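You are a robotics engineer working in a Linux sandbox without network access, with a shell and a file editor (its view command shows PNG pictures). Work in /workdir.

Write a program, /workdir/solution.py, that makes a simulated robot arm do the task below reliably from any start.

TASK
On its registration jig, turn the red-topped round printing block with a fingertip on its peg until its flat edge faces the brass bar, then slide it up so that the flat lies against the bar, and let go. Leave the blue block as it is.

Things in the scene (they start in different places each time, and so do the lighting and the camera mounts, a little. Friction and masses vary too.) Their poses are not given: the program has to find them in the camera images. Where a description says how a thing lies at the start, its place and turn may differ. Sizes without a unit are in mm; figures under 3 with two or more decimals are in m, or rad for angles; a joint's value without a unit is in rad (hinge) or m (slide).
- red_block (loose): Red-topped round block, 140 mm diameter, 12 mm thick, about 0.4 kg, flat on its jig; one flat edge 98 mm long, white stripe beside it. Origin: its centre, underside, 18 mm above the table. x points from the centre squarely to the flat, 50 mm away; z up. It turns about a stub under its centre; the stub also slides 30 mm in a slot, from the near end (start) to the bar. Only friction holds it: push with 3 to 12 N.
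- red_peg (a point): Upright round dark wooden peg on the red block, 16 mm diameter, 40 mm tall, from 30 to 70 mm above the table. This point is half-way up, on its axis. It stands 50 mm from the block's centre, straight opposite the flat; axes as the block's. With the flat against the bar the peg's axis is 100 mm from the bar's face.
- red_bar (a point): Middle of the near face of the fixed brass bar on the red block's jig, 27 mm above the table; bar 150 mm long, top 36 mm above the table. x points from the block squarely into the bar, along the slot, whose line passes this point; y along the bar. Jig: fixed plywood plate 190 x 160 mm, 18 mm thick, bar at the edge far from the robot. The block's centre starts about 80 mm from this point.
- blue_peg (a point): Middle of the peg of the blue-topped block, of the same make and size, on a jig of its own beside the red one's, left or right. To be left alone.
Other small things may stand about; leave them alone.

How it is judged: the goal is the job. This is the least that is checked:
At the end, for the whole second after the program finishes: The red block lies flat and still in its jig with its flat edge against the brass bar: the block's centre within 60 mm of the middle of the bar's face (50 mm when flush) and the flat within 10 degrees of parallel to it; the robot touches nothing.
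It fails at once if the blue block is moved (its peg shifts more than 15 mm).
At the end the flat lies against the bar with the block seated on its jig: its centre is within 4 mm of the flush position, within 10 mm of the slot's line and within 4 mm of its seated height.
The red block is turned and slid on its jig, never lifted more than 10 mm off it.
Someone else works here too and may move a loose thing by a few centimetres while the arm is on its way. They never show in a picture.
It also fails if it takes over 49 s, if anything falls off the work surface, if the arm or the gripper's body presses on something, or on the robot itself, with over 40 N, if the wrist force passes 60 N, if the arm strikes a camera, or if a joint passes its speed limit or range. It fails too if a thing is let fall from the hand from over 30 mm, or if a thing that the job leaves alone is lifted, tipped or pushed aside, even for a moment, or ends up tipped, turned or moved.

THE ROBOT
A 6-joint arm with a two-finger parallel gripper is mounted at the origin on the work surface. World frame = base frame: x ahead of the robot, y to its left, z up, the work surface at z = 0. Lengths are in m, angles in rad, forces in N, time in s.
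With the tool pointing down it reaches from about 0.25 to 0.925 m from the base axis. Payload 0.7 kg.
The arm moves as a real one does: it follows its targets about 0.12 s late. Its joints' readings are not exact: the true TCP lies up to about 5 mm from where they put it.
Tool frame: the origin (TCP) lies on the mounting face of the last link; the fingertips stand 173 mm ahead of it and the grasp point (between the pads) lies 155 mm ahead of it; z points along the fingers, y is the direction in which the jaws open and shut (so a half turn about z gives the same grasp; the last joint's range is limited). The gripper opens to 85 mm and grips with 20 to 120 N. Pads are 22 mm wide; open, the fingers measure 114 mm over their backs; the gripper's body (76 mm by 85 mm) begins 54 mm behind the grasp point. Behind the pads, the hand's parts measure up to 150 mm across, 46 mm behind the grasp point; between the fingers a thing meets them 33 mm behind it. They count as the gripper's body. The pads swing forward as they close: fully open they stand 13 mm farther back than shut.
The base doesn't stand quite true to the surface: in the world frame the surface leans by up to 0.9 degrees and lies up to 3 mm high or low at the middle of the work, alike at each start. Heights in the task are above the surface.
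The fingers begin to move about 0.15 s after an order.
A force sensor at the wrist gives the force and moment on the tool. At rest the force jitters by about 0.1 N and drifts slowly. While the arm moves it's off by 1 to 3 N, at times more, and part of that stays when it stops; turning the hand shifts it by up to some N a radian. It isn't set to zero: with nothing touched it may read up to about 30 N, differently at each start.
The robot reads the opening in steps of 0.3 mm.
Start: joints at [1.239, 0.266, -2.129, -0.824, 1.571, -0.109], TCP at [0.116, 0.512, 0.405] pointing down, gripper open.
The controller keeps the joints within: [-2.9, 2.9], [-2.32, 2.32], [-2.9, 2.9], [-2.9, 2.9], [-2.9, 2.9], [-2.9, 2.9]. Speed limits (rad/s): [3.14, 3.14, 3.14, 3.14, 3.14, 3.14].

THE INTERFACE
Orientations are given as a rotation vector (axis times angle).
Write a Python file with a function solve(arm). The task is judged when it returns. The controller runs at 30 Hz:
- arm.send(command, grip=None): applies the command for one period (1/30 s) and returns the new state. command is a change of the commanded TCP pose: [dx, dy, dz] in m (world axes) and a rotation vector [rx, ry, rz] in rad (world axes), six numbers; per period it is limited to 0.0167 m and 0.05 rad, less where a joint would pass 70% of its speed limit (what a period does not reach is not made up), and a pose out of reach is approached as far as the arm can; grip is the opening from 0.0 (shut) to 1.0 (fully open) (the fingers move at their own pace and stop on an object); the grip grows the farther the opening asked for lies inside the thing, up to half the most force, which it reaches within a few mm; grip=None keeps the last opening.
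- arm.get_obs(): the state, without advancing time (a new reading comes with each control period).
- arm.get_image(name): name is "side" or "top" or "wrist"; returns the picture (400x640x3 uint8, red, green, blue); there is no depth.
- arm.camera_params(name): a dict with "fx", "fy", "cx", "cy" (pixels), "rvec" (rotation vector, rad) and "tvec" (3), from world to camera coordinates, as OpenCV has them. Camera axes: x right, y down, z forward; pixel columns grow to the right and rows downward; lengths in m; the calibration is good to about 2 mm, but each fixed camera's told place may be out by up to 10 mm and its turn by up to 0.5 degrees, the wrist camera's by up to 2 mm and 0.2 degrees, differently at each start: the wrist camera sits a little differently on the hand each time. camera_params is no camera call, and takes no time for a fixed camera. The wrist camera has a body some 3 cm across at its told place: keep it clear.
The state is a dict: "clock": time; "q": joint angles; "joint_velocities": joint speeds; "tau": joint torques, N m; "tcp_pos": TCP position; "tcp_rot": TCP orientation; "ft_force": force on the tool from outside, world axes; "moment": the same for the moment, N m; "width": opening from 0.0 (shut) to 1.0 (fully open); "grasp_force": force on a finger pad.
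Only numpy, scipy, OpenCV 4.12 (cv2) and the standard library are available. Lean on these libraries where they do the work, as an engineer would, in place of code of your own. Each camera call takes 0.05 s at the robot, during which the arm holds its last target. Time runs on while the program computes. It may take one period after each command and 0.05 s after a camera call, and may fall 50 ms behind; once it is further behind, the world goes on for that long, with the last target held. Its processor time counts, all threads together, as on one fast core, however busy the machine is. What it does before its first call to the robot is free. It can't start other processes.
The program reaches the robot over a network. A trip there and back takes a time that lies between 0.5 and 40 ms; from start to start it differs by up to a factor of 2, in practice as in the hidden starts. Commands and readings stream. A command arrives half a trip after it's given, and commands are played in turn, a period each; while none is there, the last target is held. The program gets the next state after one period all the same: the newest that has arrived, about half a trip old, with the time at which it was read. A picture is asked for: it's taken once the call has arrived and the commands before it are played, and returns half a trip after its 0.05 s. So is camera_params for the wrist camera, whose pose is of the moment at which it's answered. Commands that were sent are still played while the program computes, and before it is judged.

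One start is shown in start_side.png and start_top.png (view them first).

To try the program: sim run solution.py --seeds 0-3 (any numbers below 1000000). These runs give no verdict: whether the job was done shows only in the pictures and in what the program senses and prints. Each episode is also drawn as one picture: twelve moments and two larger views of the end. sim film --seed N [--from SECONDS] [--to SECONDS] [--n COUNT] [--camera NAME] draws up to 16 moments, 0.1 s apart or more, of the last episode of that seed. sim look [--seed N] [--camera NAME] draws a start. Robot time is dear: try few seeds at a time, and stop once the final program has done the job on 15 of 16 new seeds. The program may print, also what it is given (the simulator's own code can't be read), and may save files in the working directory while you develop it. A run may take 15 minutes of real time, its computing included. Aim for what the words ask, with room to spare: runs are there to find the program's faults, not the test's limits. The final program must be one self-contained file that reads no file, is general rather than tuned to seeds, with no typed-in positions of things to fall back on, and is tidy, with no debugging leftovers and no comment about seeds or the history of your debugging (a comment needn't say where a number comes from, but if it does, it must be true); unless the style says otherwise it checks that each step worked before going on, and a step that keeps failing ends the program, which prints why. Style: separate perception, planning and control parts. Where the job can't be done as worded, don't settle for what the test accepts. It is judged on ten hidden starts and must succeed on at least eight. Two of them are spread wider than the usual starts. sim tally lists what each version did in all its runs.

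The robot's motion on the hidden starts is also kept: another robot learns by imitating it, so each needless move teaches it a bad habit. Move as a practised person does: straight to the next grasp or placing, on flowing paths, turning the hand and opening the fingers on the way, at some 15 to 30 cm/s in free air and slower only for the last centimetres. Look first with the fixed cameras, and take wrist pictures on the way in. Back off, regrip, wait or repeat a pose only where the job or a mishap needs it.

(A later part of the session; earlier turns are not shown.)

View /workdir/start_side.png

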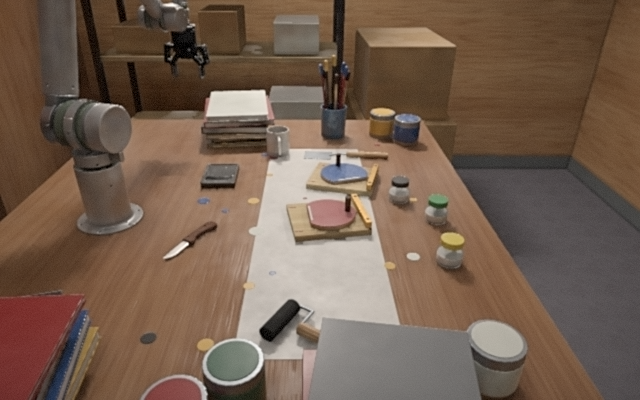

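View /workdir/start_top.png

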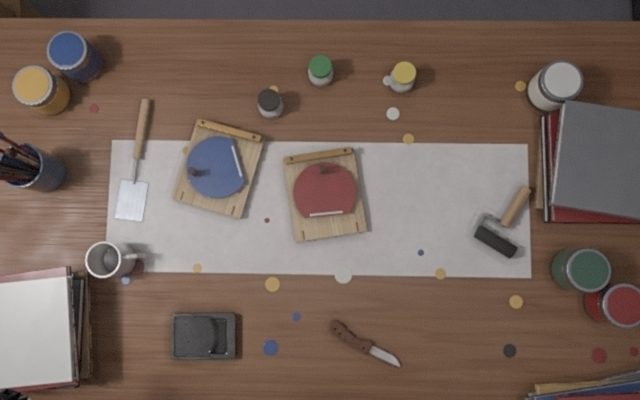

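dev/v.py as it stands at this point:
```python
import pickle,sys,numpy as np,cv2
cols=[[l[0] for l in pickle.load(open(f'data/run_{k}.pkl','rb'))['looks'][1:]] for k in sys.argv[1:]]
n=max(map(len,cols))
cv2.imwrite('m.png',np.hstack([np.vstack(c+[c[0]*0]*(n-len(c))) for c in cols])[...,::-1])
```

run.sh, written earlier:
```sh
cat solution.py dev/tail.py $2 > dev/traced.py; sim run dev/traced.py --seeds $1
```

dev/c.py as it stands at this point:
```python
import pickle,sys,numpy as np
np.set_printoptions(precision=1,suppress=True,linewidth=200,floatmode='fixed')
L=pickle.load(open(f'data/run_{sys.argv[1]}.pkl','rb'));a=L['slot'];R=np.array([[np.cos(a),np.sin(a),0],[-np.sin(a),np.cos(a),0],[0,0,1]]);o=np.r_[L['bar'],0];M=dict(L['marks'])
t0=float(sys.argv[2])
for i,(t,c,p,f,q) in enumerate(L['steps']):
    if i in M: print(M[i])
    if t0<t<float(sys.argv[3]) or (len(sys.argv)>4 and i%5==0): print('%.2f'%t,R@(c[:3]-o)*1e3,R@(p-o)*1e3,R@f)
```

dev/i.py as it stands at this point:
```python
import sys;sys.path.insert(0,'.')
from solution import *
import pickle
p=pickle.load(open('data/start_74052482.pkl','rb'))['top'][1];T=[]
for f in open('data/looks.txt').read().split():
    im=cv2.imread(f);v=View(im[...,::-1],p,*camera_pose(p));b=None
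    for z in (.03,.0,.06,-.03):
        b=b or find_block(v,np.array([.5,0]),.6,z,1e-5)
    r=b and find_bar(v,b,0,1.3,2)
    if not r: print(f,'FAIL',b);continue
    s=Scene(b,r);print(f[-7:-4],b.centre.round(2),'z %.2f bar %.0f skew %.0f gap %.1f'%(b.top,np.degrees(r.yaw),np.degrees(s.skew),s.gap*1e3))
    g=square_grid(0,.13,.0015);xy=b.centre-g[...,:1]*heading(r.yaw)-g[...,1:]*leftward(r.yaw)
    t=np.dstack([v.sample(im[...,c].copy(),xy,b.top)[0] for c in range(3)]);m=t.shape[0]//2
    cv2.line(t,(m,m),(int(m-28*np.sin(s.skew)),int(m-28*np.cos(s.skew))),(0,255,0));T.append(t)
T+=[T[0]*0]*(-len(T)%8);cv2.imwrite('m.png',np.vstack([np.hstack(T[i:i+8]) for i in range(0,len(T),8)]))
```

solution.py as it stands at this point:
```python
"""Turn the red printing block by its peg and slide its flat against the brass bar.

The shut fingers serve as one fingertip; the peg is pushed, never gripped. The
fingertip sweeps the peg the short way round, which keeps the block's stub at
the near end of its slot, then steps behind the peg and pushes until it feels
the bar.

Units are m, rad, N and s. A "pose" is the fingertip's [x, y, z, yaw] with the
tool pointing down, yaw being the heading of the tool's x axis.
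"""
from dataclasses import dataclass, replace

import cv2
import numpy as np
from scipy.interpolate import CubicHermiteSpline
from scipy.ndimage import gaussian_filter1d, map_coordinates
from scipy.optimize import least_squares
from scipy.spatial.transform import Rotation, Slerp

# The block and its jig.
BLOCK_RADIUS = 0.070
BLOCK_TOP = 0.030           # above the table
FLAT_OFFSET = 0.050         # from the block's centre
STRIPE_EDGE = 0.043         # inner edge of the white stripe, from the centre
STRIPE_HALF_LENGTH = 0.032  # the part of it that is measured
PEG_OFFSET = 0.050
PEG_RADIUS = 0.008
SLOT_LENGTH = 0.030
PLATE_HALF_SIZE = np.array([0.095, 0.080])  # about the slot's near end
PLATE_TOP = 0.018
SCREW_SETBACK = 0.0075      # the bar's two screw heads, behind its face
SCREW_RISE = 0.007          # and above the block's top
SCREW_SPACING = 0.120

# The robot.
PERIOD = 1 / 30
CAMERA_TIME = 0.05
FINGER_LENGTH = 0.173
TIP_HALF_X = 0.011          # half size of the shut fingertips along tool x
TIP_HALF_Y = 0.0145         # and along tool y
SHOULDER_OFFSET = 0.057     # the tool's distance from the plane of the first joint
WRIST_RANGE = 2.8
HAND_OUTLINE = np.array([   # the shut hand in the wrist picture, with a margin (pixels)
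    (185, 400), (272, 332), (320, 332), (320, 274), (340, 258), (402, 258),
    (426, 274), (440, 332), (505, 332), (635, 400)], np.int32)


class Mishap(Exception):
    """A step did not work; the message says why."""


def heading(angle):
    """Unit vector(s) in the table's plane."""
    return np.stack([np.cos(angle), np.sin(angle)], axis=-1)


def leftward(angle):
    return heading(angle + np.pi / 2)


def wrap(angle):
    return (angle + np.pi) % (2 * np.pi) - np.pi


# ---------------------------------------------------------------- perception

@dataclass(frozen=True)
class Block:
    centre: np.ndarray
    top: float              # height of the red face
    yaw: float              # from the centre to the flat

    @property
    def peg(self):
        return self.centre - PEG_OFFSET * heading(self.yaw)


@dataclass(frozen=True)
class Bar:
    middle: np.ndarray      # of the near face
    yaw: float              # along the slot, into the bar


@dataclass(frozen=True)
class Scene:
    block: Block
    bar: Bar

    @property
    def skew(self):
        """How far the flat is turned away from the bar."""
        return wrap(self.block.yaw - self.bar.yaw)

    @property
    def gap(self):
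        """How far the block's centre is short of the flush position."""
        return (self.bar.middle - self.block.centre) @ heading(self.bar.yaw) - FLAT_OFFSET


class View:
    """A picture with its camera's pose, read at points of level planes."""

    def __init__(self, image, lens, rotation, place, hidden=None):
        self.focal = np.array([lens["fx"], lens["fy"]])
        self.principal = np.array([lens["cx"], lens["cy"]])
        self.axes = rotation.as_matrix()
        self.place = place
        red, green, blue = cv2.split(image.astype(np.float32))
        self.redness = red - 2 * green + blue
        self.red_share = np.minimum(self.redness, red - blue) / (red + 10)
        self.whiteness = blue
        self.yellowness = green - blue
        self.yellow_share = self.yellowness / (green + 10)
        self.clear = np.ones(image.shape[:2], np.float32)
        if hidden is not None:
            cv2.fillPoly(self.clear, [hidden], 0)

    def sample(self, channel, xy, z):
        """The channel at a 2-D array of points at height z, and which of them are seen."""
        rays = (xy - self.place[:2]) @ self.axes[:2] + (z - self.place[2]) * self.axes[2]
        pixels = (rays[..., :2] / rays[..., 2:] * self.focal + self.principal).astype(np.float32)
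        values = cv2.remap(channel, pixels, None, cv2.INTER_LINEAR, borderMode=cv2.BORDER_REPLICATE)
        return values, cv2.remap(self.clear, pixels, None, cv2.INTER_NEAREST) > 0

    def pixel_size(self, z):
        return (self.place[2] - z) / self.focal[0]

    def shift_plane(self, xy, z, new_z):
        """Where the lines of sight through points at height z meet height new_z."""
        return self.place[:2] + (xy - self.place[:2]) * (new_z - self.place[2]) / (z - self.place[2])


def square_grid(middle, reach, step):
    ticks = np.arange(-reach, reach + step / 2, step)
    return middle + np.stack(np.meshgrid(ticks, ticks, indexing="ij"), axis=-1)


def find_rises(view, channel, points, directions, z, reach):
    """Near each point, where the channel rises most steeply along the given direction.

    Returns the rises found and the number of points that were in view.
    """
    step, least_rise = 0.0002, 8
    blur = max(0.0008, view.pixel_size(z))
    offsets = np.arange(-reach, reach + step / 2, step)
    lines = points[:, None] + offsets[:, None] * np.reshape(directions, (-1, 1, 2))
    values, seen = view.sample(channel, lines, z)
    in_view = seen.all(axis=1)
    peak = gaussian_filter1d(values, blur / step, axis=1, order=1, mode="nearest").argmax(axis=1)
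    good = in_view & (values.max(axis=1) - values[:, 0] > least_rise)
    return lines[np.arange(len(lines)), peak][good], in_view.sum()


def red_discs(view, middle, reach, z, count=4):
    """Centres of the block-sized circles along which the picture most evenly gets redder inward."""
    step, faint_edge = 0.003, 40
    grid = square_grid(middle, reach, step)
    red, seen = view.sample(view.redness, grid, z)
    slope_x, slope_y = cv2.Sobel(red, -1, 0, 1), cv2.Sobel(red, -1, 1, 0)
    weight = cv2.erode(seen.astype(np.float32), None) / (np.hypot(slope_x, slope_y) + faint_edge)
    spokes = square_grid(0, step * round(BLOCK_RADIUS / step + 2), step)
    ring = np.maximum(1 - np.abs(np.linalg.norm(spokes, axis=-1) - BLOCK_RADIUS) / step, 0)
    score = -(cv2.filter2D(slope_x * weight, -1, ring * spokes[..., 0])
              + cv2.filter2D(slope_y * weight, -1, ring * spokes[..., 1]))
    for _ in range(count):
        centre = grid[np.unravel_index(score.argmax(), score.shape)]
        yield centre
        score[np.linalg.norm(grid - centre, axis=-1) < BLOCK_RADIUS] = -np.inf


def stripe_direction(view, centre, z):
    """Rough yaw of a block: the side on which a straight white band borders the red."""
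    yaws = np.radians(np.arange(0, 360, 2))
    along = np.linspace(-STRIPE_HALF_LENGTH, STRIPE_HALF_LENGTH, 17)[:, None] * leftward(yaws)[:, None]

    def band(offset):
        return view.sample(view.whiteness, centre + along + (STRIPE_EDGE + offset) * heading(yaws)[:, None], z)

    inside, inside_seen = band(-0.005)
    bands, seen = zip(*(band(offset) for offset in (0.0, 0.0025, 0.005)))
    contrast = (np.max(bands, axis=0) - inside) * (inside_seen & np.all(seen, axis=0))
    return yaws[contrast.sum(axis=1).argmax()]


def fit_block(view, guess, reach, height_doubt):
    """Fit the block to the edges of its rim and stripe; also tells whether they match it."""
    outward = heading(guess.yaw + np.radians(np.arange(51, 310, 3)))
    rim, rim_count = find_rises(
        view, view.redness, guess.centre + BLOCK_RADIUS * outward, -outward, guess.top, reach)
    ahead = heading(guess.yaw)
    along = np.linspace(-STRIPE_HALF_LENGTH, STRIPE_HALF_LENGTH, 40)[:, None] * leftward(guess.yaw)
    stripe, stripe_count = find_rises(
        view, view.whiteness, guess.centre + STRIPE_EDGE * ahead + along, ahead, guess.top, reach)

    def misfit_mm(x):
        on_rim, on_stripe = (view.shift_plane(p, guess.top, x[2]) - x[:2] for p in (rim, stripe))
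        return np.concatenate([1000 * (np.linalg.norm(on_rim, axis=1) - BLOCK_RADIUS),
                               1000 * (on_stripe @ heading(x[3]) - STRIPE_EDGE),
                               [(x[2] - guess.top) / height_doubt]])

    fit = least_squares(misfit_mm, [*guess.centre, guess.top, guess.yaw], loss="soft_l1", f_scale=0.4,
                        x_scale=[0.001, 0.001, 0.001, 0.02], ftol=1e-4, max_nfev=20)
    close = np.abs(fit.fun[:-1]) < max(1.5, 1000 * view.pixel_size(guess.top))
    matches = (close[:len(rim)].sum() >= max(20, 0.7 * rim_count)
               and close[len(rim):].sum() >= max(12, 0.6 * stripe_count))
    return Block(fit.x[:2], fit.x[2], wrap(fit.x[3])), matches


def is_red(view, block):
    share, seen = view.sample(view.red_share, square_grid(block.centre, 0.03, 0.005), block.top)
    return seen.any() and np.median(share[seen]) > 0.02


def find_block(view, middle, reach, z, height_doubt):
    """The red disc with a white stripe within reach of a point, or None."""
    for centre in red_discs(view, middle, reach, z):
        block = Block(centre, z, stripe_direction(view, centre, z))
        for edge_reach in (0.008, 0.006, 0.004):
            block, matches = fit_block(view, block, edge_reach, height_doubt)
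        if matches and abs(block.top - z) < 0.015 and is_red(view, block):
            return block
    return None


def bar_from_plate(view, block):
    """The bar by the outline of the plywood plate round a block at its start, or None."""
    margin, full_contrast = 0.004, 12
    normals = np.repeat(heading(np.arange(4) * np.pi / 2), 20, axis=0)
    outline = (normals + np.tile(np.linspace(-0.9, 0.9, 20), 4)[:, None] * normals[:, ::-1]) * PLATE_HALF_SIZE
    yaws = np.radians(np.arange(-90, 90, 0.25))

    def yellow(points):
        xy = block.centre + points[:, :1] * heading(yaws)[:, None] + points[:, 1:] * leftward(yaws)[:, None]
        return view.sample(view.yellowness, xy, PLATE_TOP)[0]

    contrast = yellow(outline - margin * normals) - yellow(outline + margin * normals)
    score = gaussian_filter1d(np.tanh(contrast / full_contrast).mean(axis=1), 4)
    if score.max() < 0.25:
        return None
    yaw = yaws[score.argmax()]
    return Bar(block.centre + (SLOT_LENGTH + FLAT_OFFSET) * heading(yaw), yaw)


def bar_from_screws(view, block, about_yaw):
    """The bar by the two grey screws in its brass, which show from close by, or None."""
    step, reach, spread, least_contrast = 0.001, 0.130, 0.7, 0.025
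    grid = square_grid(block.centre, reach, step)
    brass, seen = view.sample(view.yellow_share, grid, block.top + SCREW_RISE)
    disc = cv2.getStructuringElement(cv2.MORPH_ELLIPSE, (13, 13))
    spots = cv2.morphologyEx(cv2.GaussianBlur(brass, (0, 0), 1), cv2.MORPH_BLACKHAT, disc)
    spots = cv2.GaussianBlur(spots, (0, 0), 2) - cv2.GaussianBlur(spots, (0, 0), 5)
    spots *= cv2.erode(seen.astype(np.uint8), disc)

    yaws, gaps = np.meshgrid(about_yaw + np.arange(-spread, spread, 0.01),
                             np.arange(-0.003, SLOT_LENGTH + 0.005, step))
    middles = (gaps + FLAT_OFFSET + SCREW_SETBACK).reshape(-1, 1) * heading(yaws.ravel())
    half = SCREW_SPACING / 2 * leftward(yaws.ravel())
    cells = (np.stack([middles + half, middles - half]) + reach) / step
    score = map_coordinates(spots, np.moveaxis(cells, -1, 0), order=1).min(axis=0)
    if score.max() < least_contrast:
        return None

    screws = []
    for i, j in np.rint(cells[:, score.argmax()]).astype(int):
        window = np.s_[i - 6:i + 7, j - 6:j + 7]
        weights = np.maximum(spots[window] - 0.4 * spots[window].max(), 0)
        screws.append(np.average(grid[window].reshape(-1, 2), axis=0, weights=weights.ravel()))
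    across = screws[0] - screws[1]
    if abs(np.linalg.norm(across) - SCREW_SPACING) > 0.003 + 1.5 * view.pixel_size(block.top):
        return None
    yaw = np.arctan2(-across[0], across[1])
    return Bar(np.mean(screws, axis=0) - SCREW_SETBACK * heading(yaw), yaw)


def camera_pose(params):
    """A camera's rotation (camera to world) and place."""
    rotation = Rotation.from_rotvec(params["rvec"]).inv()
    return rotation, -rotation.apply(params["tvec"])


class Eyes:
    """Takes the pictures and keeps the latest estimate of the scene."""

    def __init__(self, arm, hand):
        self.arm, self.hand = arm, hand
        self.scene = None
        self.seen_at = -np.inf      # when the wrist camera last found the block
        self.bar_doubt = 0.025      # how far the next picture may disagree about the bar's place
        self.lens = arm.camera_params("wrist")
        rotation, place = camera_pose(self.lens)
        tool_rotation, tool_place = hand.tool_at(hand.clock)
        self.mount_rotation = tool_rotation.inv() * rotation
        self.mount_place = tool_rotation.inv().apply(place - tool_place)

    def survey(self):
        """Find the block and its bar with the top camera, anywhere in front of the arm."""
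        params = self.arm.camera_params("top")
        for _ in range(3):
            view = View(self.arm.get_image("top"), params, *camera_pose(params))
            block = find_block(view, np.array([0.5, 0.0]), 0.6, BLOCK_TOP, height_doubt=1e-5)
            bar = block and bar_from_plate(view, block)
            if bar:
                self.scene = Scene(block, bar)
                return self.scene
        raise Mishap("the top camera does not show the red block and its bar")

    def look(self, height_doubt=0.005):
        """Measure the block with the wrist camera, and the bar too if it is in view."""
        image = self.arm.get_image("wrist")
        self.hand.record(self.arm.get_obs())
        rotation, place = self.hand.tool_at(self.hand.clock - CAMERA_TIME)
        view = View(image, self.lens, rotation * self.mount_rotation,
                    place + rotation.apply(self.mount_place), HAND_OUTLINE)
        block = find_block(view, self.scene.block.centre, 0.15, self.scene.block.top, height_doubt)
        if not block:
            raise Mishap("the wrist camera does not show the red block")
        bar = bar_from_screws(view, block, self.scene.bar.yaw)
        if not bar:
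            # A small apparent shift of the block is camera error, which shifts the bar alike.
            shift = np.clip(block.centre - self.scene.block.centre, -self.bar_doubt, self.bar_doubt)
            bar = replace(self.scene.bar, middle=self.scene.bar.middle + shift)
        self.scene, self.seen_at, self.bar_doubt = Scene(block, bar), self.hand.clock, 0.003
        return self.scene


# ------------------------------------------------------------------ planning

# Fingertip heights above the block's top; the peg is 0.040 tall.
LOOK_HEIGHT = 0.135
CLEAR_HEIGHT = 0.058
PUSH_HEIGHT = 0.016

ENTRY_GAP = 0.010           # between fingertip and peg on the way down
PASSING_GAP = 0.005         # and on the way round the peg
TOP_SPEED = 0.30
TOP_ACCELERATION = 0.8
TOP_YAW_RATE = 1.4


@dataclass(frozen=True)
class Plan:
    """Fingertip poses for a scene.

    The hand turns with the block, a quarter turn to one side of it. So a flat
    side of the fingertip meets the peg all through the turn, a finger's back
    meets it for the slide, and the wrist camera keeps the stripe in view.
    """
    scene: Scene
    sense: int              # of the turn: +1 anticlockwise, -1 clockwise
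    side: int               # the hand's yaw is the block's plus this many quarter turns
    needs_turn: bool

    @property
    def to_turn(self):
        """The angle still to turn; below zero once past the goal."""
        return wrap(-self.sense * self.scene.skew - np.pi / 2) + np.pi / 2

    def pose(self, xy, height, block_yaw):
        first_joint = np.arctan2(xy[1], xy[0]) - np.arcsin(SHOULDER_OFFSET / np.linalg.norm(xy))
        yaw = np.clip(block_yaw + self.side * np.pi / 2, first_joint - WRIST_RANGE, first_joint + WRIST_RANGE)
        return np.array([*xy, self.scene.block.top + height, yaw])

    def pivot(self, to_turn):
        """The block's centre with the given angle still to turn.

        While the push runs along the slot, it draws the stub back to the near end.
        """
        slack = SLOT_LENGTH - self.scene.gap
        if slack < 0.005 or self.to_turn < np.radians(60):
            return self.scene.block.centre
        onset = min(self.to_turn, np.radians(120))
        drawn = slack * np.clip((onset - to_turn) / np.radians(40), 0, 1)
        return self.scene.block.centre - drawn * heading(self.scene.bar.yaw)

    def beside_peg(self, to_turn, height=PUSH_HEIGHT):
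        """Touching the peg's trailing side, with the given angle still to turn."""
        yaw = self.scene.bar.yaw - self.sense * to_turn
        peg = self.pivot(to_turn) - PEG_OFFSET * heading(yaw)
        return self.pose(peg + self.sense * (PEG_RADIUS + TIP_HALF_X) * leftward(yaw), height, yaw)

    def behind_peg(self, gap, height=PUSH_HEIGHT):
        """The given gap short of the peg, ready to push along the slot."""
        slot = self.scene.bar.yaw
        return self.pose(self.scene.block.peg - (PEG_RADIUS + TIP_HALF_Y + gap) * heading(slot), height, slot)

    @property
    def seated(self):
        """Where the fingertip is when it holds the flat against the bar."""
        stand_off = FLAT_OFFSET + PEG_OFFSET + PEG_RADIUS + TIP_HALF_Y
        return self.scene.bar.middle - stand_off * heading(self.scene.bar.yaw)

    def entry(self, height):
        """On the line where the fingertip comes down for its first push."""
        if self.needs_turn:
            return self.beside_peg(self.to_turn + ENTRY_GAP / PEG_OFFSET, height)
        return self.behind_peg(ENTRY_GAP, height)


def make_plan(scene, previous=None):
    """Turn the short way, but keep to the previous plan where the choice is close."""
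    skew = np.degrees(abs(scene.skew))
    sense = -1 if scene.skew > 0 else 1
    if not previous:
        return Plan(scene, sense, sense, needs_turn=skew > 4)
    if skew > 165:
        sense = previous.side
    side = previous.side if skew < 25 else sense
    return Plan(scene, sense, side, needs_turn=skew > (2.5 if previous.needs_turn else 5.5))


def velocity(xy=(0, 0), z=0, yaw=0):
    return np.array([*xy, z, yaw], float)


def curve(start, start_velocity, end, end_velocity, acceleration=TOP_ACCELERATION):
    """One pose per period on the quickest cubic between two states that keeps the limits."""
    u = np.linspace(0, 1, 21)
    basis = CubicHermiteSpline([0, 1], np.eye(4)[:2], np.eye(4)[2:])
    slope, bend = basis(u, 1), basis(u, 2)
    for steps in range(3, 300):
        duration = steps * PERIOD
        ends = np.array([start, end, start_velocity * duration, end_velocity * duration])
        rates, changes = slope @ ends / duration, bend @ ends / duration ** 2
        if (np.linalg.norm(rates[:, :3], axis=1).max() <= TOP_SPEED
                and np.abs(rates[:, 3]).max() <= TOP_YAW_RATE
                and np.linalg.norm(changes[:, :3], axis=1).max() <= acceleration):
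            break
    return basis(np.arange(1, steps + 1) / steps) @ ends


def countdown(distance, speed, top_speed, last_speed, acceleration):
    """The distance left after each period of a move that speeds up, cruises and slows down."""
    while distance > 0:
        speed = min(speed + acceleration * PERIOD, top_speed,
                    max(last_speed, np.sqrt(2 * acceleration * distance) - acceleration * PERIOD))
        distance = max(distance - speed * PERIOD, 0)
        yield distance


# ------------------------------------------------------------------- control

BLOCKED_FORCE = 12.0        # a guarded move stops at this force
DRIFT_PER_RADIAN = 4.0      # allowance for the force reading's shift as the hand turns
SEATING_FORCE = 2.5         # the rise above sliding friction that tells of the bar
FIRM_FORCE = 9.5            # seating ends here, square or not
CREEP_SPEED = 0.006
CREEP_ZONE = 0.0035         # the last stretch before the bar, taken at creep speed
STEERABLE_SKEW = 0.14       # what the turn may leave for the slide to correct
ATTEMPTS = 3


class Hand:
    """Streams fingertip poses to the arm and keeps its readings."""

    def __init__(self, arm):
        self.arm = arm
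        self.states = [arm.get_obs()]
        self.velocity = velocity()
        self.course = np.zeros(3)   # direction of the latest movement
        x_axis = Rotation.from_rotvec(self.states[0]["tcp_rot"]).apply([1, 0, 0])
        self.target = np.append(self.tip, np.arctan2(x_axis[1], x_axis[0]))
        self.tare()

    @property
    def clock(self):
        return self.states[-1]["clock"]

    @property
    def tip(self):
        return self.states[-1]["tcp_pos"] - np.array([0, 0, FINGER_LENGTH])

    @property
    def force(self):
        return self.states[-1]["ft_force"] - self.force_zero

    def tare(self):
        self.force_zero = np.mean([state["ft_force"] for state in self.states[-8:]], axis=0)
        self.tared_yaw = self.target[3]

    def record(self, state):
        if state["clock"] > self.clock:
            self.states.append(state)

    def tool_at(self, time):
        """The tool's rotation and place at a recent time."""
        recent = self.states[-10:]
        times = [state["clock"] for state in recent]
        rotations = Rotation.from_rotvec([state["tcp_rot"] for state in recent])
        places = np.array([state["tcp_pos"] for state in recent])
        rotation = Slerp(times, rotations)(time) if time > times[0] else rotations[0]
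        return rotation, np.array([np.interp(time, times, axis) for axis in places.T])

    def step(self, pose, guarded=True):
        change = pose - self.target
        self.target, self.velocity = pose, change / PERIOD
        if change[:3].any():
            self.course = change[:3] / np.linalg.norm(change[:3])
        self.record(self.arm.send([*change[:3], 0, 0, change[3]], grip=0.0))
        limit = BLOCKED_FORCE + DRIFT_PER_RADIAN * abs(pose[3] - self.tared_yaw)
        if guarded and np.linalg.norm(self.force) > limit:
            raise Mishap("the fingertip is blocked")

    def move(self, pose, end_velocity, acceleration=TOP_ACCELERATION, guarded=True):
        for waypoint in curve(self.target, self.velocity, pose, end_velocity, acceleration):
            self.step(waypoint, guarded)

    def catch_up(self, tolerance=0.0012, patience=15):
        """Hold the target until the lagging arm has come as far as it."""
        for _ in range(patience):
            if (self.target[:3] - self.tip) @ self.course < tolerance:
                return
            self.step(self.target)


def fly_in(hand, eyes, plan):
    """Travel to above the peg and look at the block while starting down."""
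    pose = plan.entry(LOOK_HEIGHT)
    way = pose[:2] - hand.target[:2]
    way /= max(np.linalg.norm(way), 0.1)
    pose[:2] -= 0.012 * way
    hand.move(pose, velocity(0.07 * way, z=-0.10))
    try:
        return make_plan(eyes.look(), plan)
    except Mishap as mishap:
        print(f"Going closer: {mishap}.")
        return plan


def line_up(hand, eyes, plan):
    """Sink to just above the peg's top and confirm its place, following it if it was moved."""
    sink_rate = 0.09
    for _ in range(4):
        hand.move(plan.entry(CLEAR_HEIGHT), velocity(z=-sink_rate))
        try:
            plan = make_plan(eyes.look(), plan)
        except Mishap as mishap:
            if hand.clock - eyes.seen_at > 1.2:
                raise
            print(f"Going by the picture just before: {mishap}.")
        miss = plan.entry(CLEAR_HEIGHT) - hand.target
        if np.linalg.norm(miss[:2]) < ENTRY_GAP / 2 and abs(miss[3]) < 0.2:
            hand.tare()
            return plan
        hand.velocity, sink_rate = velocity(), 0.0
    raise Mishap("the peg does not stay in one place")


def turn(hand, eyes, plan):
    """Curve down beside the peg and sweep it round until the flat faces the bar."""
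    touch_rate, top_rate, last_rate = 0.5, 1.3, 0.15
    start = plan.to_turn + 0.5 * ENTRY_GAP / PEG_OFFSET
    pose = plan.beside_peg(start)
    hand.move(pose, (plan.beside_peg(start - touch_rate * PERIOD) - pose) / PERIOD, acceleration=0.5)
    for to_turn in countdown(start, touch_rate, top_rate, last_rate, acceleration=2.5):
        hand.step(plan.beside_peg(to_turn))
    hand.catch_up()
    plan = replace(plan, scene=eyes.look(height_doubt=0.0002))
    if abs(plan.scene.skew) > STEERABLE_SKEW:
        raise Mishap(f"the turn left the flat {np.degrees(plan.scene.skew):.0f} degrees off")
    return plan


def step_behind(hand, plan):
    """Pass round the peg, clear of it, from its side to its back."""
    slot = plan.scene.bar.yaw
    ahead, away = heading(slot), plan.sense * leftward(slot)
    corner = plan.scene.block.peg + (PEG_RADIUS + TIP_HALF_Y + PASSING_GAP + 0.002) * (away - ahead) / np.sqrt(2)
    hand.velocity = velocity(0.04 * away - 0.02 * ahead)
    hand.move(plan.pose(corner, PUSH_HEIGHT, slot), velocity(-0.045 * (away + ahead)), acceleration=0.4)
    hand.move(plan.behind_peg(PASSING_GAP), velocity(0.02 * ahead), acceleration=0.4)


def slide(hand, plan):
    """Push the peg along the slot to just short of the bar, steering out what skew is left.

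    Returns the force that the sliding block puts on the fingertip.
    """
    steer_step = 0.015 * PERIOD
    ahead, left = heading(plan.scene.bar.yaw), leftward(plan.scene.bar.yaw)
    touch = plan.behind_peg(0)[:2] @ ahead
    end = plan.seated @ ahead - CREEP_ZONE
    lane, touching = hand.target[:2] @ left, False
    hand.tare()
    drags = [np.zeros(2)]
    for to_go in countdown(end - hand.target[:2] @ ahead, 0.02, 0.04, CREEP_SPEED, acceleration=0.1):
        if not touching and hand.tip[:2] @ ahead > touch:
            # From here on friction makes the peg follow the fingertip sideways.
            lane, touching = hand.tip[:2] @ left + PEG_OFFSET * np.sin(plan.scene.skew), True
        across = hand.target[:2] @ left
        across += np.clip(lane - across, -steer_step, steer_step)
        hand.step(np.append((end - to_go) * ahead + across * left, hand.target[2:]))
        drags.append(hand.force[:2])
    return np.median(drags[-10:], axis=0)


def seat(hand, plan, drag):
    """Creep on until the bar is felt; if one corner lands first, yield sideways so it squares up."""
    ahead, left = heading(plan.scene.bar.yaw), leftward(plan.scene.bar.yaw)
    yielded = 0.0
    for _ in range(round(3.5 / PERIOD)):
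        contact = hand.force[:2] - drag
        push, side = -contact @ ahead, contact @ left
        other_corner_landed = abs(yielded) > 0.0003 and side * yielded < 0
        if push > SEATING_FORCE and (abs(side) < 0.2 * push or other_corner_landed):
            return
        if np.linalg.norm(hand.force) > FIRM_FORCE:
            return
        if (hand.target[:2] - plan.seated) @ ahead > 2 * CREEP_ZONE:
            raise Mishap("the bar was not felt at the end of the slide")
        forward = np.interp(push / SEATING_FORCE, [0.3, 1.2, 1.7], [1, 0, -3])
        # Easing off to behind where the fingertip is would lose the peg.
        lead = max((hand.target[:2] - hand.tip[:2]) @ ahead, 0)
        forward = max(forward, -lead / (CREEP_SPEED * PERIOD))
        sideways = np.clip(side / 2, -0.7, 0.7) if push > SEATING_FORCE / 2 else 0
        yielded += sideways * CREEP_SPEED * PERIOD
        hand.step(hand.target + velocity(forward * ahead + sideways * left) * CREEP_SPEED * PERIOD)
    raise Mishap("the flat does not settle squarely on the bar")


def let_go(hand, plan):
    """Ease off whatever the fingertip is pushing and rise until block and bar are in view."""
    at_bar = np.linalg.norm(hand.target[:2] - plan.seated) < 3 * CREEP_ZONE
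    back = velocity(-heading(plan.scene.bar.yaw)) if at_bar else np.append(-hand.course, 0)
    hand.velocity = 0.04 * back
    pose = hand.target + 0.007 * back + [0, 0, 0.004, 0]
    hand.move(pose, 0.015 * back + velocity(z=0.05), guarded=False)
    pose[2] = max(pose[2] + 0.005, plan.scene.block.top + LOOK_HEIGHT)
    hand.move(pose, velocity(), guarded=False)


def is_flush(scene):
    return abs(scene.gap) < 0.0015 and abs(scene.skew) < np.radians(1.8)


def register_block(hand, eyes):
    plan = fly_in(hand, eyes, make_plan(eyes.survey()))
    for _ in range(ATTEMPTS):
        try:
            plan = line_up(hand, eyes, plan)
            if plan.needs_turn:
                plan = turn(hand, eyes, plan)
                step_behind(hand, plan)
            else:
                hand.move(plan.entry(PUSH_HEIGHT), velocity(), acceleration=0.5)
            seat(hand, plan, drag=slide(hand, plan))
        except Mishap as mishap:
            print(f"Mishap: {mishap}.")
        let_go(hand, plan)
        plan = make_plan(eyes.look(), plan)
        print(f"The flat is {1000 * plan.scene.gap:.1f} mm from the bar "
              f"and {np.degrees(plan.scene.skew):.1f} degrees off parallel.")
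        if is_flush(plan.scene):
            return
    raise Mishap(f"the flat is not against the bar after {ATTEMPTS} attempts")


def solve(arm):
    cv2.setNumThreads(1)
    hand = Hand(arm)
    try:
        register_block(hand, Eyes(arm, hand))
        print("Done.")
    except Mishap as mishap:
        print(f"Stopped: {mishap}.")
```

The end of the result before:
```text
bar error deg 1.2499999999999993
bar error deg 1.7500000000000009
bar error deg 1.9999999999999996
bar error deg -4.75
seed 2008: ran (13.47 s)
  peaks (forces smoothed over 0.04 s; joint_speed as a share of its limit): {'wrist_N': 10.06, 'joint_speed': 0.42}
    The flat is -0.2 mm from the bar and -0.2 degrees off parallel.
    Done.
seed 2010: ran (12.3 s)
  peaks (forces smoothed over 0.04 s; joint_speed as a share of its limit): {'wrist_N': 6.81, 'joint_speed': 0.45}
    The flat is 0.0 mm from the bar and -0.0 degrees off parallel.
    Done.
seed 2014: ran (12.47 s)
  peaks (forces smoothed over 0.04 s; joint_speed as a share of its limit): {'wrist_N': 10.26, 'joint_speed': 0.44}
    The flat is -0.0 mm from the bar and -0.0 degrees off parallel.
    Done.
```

```bash
cd /workdir; awk 'length>120' solution.py; grep -n 'brassiness\|find_bar\|seed\|pickle' solution.py; sim run solution.py --seeds 3000-3007 | grep -v 'printed:\|drawn'
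```

```text
seed 3000: ran (16.0 s)
  peaks (forces smoothed over 0.04 s; joint_speed as a share of its limit): {'wrist_N': 5.0, 'joint_speed': 0.42}
    Mishap: the wrist camera does not show the red block.
    The flat is 29.1 mm from the bar and 2.7 degrees off parallel.
    The flat is -0.2 mm from the bar and -0.1 degrees off parallel.
    Done.
seed 3001: ran (11.92 s)
  peaks (forces smoothed over 0.04 s; joint_speed as a share of its limit): {'wrist_N': 6.28, 'joint_speed': 0.34}
    The flat is -0.2 mm from the bar and -0.1 degrees off parallel.
    Done.
seed 3002: ran (12.9 s)
  peaks (forces smoothed over 0.04 s; joint_speed as a share of its limit): {'wrist_N': 5.15, 'joint_speed': 0.44}
    The flat is -0.3 mm from the bar and -0.1 degrees off parallel.
    Done.
seed 3003: ran (12.72 s)
  peaks (forces smoothed over 0.04 s; joint_speed as a share of its limit): {'wrist_N': 5.48, 'joint_speed': 0.45}
    The flat is -0.1 mm from the bar and -0.2 degrees off parallel.
    Done.
seed 3004: ran (11.6 s)
  peaks (forces smoothed over 0.04 s; joint_speed as a share of its limit): {'wrist_N': 7.62, 'joint_speed': 0.39}
    The flat is -0.1 mm from the bar and -0.0 degrees off parallel.
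    Done.
seed 3005: ran (11.1 s)
  peaks (forces smoothed over 0.04 s; joint_speed as a share of its limit): {'wrist_N': 9.7, 'joint_speed': 0.41}
    The flat is 0.4 mm from the bar and 0.4 degrees off parallel.
    Done.
seed 3006: ran (12.61 s)
  peaks (forces smoothed over 0.04 s; joint_speed as a share of its limit): {'wrist_N': 8.29, 'joint_speed': 0.44}
    The flat is -0.2 mm from the bar and -0.1 degrees off parallel.
    Done.
seed 3007: ran (10.47 s)
  peaks (forces smoothed over 0.04 s; joint_speed as a share of its limit): {'wrist_N': 7.75, 'joint_speed': 0.41}
    The flat is -0.3 mm from the bar and 0.0 degrees off parallel.
    Done.
8 run
```

```bash
cd /workdir; sh dev/run.sh 3000 dev/f_one.py | tee /tmp/o.txt; K=$(awk '$1=="log"{print $2}' /tmp/o.txt); python3 dev/v.py $K; cat > dev/l.py <<'E'
import sys,pickle
s=open('solution.py').read()
exec(s.replace("    return Block(fit.x","    print(np.round(guess.centre*1e3,1),round(float(np.degrees(guess.yaw))),int(close[:len(rim)].sum()),int(rim_count),int(close[len(rim):].sum()),int(stripe_count))\n    return Block(fit.x"))
b=None
for im,lens,rv,pl,hid in pickle.load(open(f'data/run_{sys.argv[1]}.pkl','rb'))['looks'][:4]:
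    v=View(im,lens,Rotation.from_rotvec(rv),pl,hid);print('--')
    b=find_block(v,*((np.array([.5,0]),.6,.03,1e-5) if b is None else (b.centre,.15,b.top,.005))) or b;print('red',is_red(v,b))
E
python3 dev/l.py $K
```

View /workdir/m.png

```text
seed 3000: ran (10.12 s)
  peaks (forces smoothed over 0.04 s; joint_speed as a share of its limit): {'wrist_N': 1.19, 'joint_speed': 0.42}
  printed:
     0.00 survey c=[ 460.6 -152.7] top=30.0 yaw=134.0 bar=-13.50 skew=147.45 gap=30.0 lat=-0.0
     3.80 look c=[ 461.3 -160.8] top=30.9 yaw=133.8 bar=-13.63 skew=147.45 gap=29.1 lat=-0.3
     4.37 look c=[ 461.2 -159.6] top=30.4 yaw=133.7 bar=-12.13 skew=145.87 gap=30.6 lat=2.4
    Mishap: the wrist camera does not show the red block.
     8.82 look c=[ 455.7 -159.1] top=30.0 yaw=-10.8 bar=-13.45 skew=2.69 gap=29.1 lat=1.0
    The flat is 29.1 mm from the bar and 2.7 degrees off parallel.
    Stopped: the flat is not against the bar after 1 attempts.
    fly_in@0.1:2.6N line_up@3.8:2.4N turn@4.4:6.3N let_go@7.7:6.6N q6max 1.40
    log 12053
seed 3000 drawn, picture: /workdir/pics/film_57_3000.png
1 run
--
[ 461. -153.] 132 87 87 40 40
[ 460.6 -152.7] 134 87 87 40 40
[ 460.7 -152.8] 134 87 87 40 40
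red True
--
[ 460.6 -161.7] 136 65 65 40 40
[ 461.3 -160.8] 134 65 65 40 40
[ 461.4 -160.8] 134 65 65 40 40
red True
--
[ 461.3 -160.8] 136 52 52 40 40
[ 461.2 -159.6] 134 53 53 40 40
[ 461.2 -159.6] 134 53 53 40 40
red True
--
[ 458.2 -159.6] 348 35 35 18 40
[ 456.4 -158.5] -10 35 35 18 40
[ 456.3 -158.5] -10 36 36 20 40
[ 386.2 -138.6] 246 11 33 28 40
[ 376.1 -192. ] -117 0 0 0 0
[ 376.1 -192. ] -117 0 0 0 0
[ 443.2 -249.6] 72 5 31 39 40
[ 441.7 -316. ] 68 0 0 0 0
[ 441.7 -316. ] 68 0 0 0 0
[ 317.2 -246.6] 62 9 9 33 40
[ 336.6 -267.4] 62 0 0 0 0
[ 336.6 -267.4] 62 0 0 0 0
red True
```

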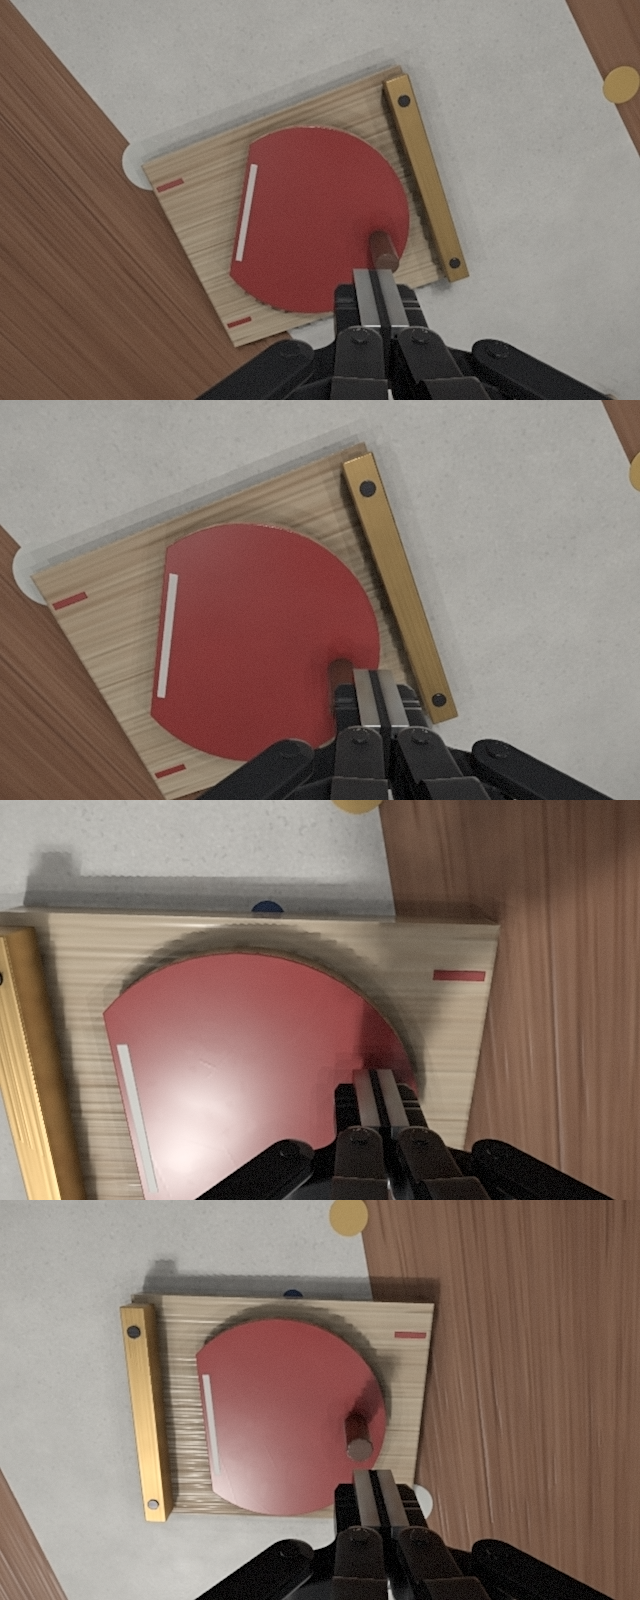

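```bash
cd /workdir; cp solution.py dev/v16.py; python3 - <<'E'
s=open('solution.py').read()
def rep(a,b):
    global s
    assert s.count(a)==1,a
    s=s.replace(a,b)
rep("self.whiteness = blue\n","self.whiteness = blue - 0.6 * red   # tells the stripe from the red face even in glare\n")
rep("    spots *= cv2.erode(seen.astype(np.uint8), disc)\n","    in_view = cv2.erode(seen.astype(np.uint8), disc)\n")
rep("map_coordinates(spots, ","map_coordinates(spots * in_view, ")
open('solution.py','w').write(s)
E
cat > dev/m.py <<'E'
import sys;sys.path[:0]=['.','dev'];import v16,solution,pickle,glob,numpy as np
from scipy.spatial.transform import Rotation
D=[]
for f in sorted(glob.glob('data/run*')):
    b=None;ys=[]
    for im,lens,rv,pl,hid in pickle.load(open(f,'rb'))['looks']:
        a=(np.array([.5,0]),.6,.03,1e-5) if b is None else (b.centre,.15,b.top,.005)
        o=v16.find_block(v16.View(im,lens,Rotation.from_rotvec(rv),pl,hid),*a);v=solution.View(im,lens,Rotation.from_rotvec(rv),pl,hid);b=solution.find_block(v,*a)
        assert b
        if o and hid is not None: D.append([*(b.centre-o.centre)*1e3,(b.top-o.top)*1e3,np.degrees(b.yaw-o.yaw)])
        r=solution.bar_from_plate(v,b) if hid is None else solution.bar_from_screws(v,b,0);ys.append('%.1f'%np.degrees(r.yaw) if r else '--')
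    s=solution.Scene(b,r);print(ys,'gap %.1f skew %.1f'%(s.gap*1e3,np.degrees(s.skew)))
print(np.abs(D).max(0).round(2),np.mean(D,0).round(2))
p=pickle.load(open('data/start_74052482.pkl','rb'))['top'][1];n=0
for f in open('data/looks.txt').read().split():
    im=solution.cv2.imread(f)[...,::-1];b,o=(m.find_block(m.View(im,p,*m.camera_pose(p)),np.array([.5,0]),.6,.03,1e-5) for m in (solution,v16));n+=bool(b) and abs(solution.wrap(b.yaw-o.yaw))<.03
print('top ok',n)
E
python3 dev/m.py; OPENBLAS_NUM_THREADS=1 python3 dev/e.py | grep '^('
```

```text
['5.8', '6.6', '--', '--', '--', '6.8'] gap -0.2 skew -0.1
['-5.5', '-5.4', '-5.5', '--', '-5.3'] gap 0.0 skew -0.0
['5.5', '--', '5.9', '--', '6.4'] gap -0.1 skew -0.2
['15.5', '15.5', '--', '15.2', '--', '15.8', '--', '--', '15.8'] gap -0.2 skew -0.0
['-10.2', '--', '-9.7', '--', '-9.4'] gap -0.2 skew -0.0
['1.5', '1.7', '--', '--', '1.9'] gap -0.0 skew -0.1
['-18.0', '-17.9', '-18.0', '--', '-17.6'] gap -0.2 skew -0.1
['13.0', '13.4', '--', '--', '13.7'] gap -0.2 skew -0.2
['-13.2', '-12.7', '-12.7', '--', '-12.5'] gap -0.1 skew -0.1
['-13.5', '-13.6', '-13.7', '--', '-13.4'] gap 29.2 skew 2.8
['11.5', '12.0', '--', '--', '12.1'] gap 0.0 skew -0.1
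['-20.8', '-20.2', '-20.2', '--', '-20.2'] gap 0.1 skew 0.1
['2.2', '--', '--', '--', '2.4', '--', '2.4'] gap -0.1 skew 0.2
['-4.5', '-4.0', '--', '--', '-3.8'] gap 0.0 skew -0.0
['9.8', '9.9', '--', '--', '10.0'] gap -0.1 skew 0.1
['-22.0', '-21.1', '-21.1', '--', '-21.2'] gap -0.1 skew 0.0
['-22.5', '-22.1', '-22.1', '--', '-21.7'] gap 1.6 skew -2.0
[0.08 0.09 0.27 0.19] [ 0.   -0.   -0.05  0.01]
top ok 40
(False, 0) {'ok': 149, 'none': 1}
(False, 0.15) {'ok': 150}
(False, 0.3) {'ok': 149, 'none': 1}
(True, 0) {'ok': 30, 'WRONGBAR': 4}
(True, 0.15) {'ok': 32, 'WRONGBAR': 2}
(True, 0.3) {'ok': 25, 'none': 6, 'WRONG': 3}
```

```bash
cd /workdir; sim run solution.py --seeds 4000-4007 | grep -v 'printed:\|drawn'
```

```text
seed 4000: ran (13.8 s)
  peaks (forces smoothed over 0.04 s; joint_speed as a share of its limit): {'wrist_N': 6.46, 'joint_speed': 0.44}
    The flat is -0.2 mm from the bar and -0.1 degrees off parallel.
    Done.
seed 4001: ran (10.55 s)
  peaks (forces smoothed over 0.04 s; joint_speed as a share of its limit): {'wrist_N': 5.56, 'joint_speed': 0.31}
    The flat is 0.7 mm from the bar and 0.9 degrees off parallel.
    Done.
seed 4002: ran (11.57 s)
  peaks (forces smoothed over 0.04 s; joint_speed as a share of its limit): {'wrist_N': 8.99, 'joint_speed': 0.27}
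    The flat is -0.4 mm from the bar and -0.4 degrees off parallel.
    Done.
seed 4003: ran (10.98 s)
  peaks (forces smoothed over 0.04 s; joint_speed as a share of its limit): {'wrist_N': 7.01, 'joint_speed': 0.38}
    The flat is -0.0 mm from the bar and -0.1 degrees off parallel.
    Done.
seed 4004: ran (10.53 s)
  peaks (forces smoothed over 0.04 s; joint_speed as a share of its limit): {'wrist_N': 9.51, 'joint_speed': 0.4}
    The flat is 0.2 mm from the bar and -0.4 degrees off parallel.
    Done.
seed 4005: ran (13.73 s)
  peaks (forces smoothed over 0.04 s; joint_speed as a share of its limit): {'wrist_N': 7.63, 'joint_speed': 0.42}
    The flat is 0.1 mm from the bar and -0.2 degrees off parallel.
    Done.
seed 4006: ran (10.67 s)
  peaks (forces smoothed over 0.04 s; joint_speed as a share of its limit): {'wrist_N': 6.87, 'joint_speed': 0.34}
    The flat is -0.0 mm from the bar and 0.0 degrees off parallel.
    Done.
seed 4007: ran (10.47 s)
  peaks (forces smoothed over 0.04 s; joint_speed as a share of its limit): {'wrist_N': 8.6, 'joint_speed': 0.29}
    The flat is -0.0 mm from the bar and -0.1 degrees off parallel.
    Done.
8 run
```

```bash
cd /workdir; sim tally | tail -1; ls pics/film_*_4008.png 2>/dev/null || sim run solution.py --seeds 4008-4015 | grep -v 'printed:\|drawn'; python3 -c "
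import cv2,glob,numpy as np
T=[cv2.resize(cv2.imread(glob.glob(f'pics/film_*_{s}.png')[0])[675:],(660,248),interpolation=cv2.INTER_AREA) for s in range(4000,4016)]
T+=[T[0]*0]*2
cv2.imwrite('m.png',np.vstack([np.hstack(T[i:i+3]) for i in range(0,18,3)]))"; sim tally | tail -8; grep -n 'open(\|pickle\|seed' solution.py; for c in $(grep -o '^[A-Z_]* =' solution.py | tr -d ' ='); do [ $(grep -c "\b$c\b" solution.py) -lt 2 ] && echo unused $c; done; true
```

View /workdir/m.png

```text
version 16, solution.py as it stands: 8 runs, on seeds 4000-4007; peak wrist force 10 N, highest fall 0 mm, largest shift of a thing to be left alone 0 mm
seed 4008: ran (12.31 s)
  peaks (forces smoothed over 0.04 s; joint_speed as a share of its limit): {'wrist_N': 10.34, 'joint_speed': 0.43}
    The flat is 0.1 mm from the bar and 0.3 degrees off parallel.
    Done.
seed 4009: ran (10.98 s)
  peaks (forces smoothed over 0.04 s; joint_speed as a share of its limit): {'wrist_N': 8.31, 'joint_speed': 0.27}
    The flat is -0.3 mm from the bar and 0.1 degrees off parallel.
    Done.
seed 4010: ran (11.3 s)
  peaks (forces smoothed over 0.04 s; joint_speed as a share of its limit): {'wrist_N': 6.27, 'joint_speed': 0.33}
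    The flat is -0.3 mm from the bar and -0.2 degrees off parallel.
    Done.
seed 4011: ran (13.2 s)
  peaks (forces smoothed over 0.04 s; joint_speed as a share of its limit): {'wrist_N': 9.03, 'joint_speed': 0.43}
    The flat is -0.3 mm from the bar and -0.0 degrees off parallel.
    Done.
seed 4012: ran (13.55 s)
  peaks (forces smoothed over 0.04 s; joint_speed as a share of its limit): {'wrist_N': 6.39, 'joint_speed': 0.44}
    The flat is -0.6 mm from the bar and 0.2 degrees off parallel.
    Done.
seed 4013: ran (13.08 s)
  peaks (forces smoothed over 0.04 s; joint_speed as a share of its limit): {'wrist_N': 6.31, 'joint_speed': 0.44}
    The flat is 0.6 mm from the bar and 1.2 degrees off parallel.
    Done.
seed 4014: ran (11.54 s)
  peaks (forces smoothed over 0.04 s; joint_speed as a share of its limit): {'wrist_N': 9.37, 'joint_speed': 0.25}
    The flat is 0.4 mm from the bar and -0.2 degrees off parallel.
    Done.
seed 4015: ran (14.2 s)
  peaks (forces smoothed over 0.04 s; joint_speed as a share of its limit): {'wrist_N': 6.05, 'joint_speed': 0.44}
    The flat is -0.3 mm from the bar and -0.2 degrees off parallel.
    Done.
8 run
version 9, dev/traced.py: 1 runs, on seeds 503; peak wrist force 12 N, highest fall 0 mm, largest shift of a thing to be left alone 0 mm
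version 10, solution.py: 6 runs, on seeds 1000-1005; peak wrist force 13 N, highest fall 0 mm, largest shift of a thing to be left alone 0 mm
version 11, dev/traced.py: 2 runs, on seeds 1002-1003; peak wrist force 12 N, highest fall 0 mm, largest shift of a thing to be left alone 0 mm
version 12, solution.py: 16 runs, on seeds 2000-2015; peak wrist force 24 N, highest fall 0 mm, largest shift of a thing to be left alone 0 mm
version 13, dev/traced.py: 3 runs, on seeds 2008,2010,2014; peak wrist force 12 N, highest fall 0 mm, largest shift of a thing to be left alone 0 mm
version 14, solution.py: 11 runs, on seeds 2008,2010,2014,3000-3007; peak wrist force 10 N, highest fall 0 mm, largest shift of a thing to be left alone 0 mm
version 15, dev/traced.py: 1 runs, on seeds 3000; peak wrist force 1 N, highest fall 0 mm, largest shift of a thing to be left alone 0 mm
version 16, solution.py as it stands: 16 runs, on seeds 4000-4015; peak wrist force 10 N, highest fall 0 mm, largest shift of a thing to be left alone 0 mm
```

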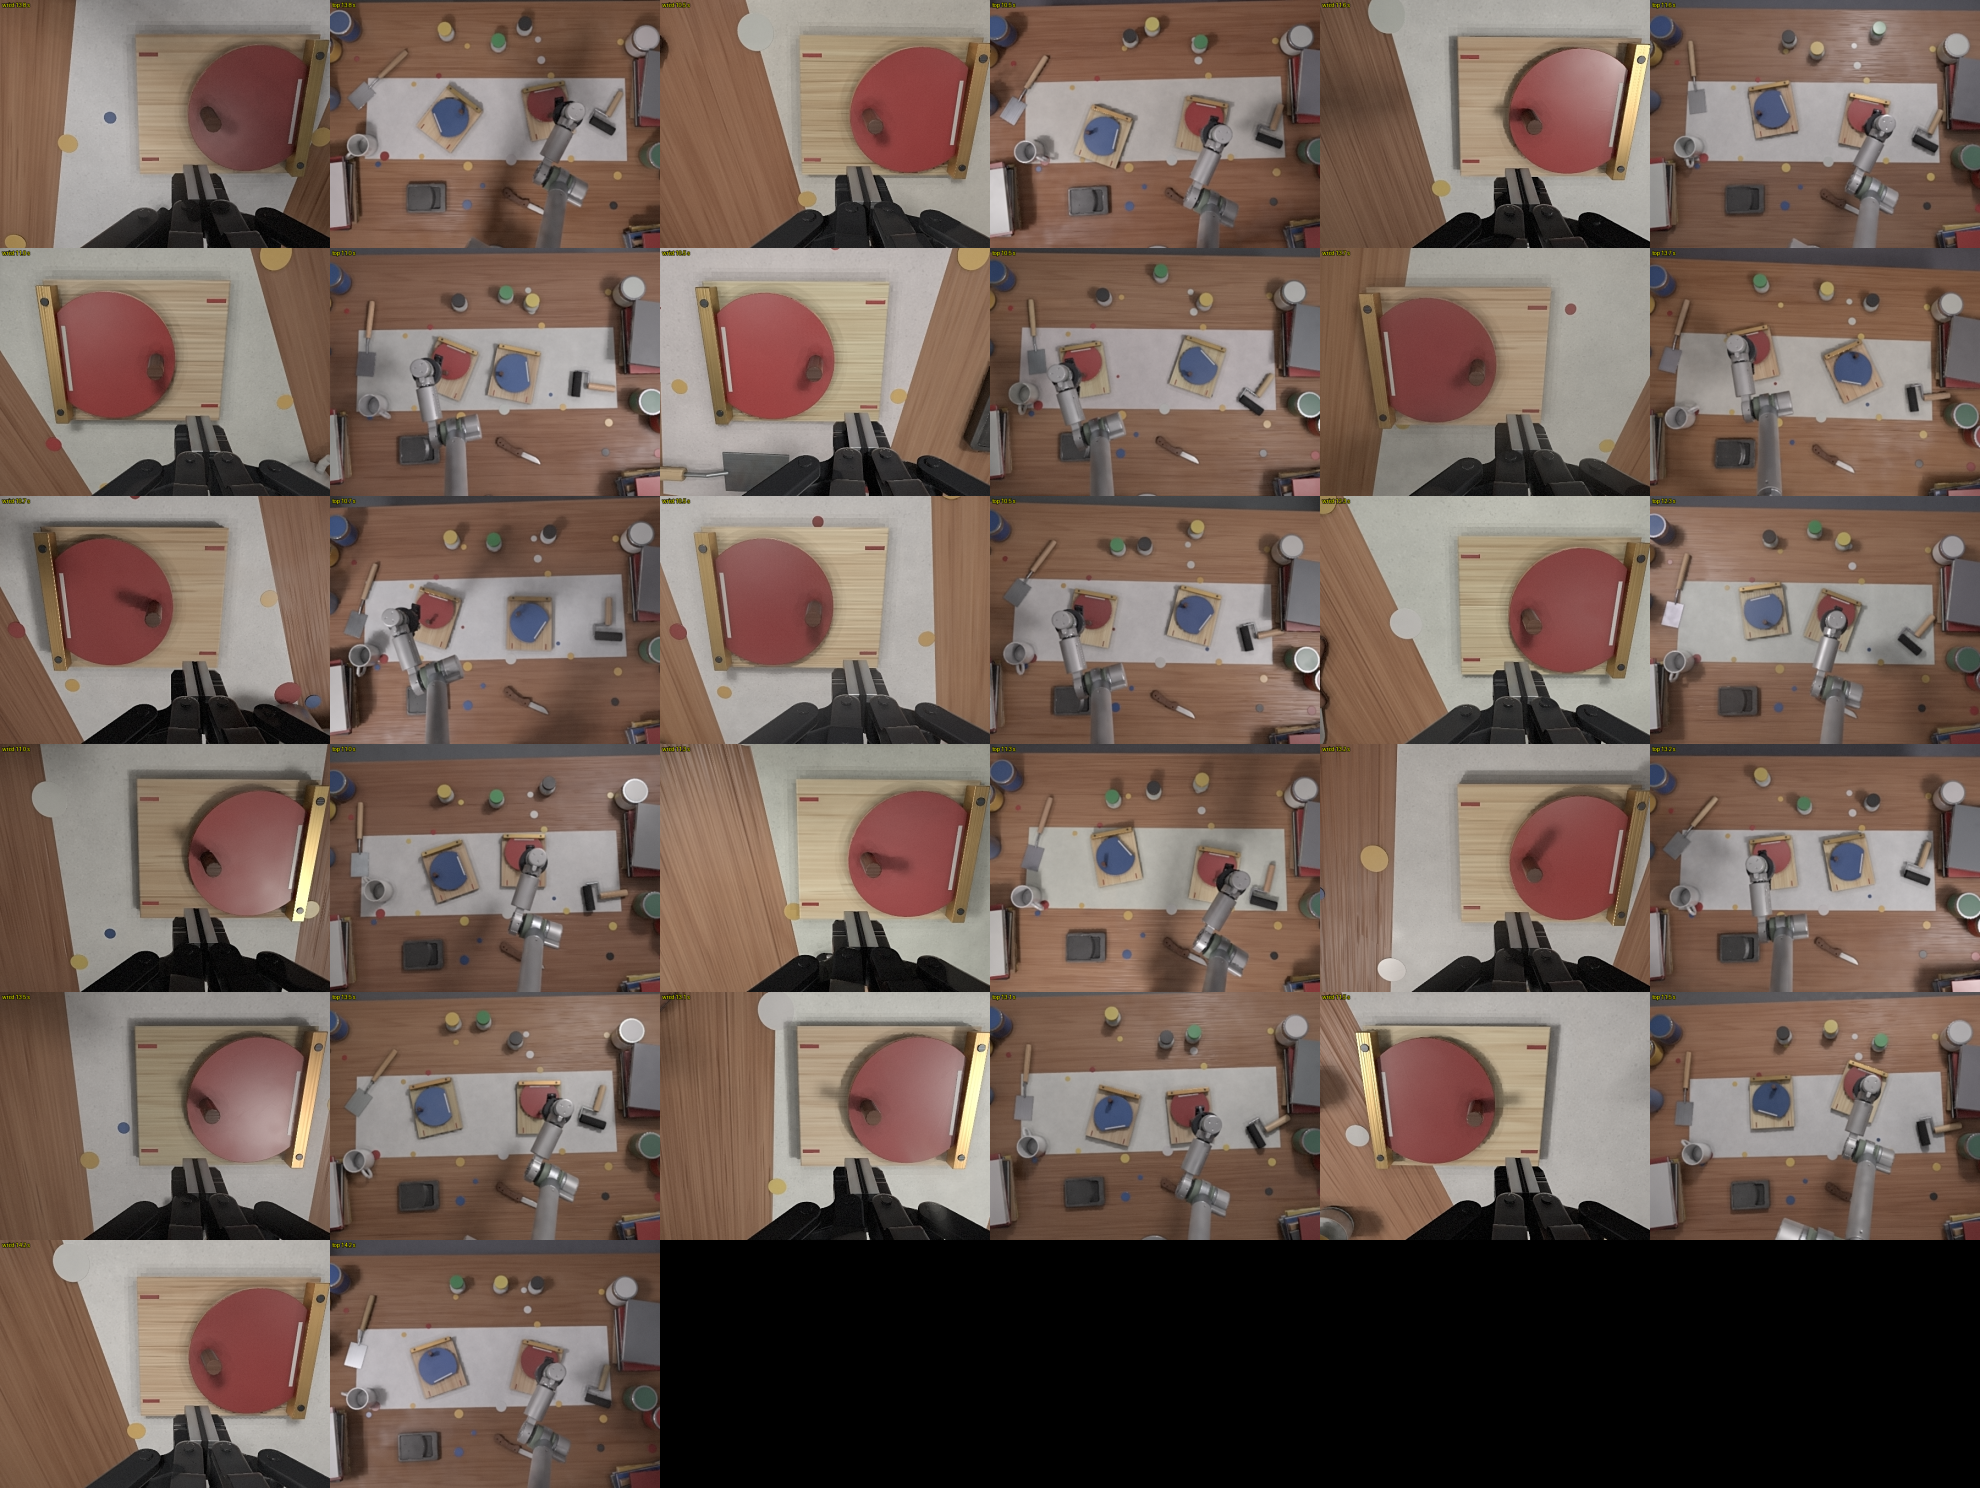

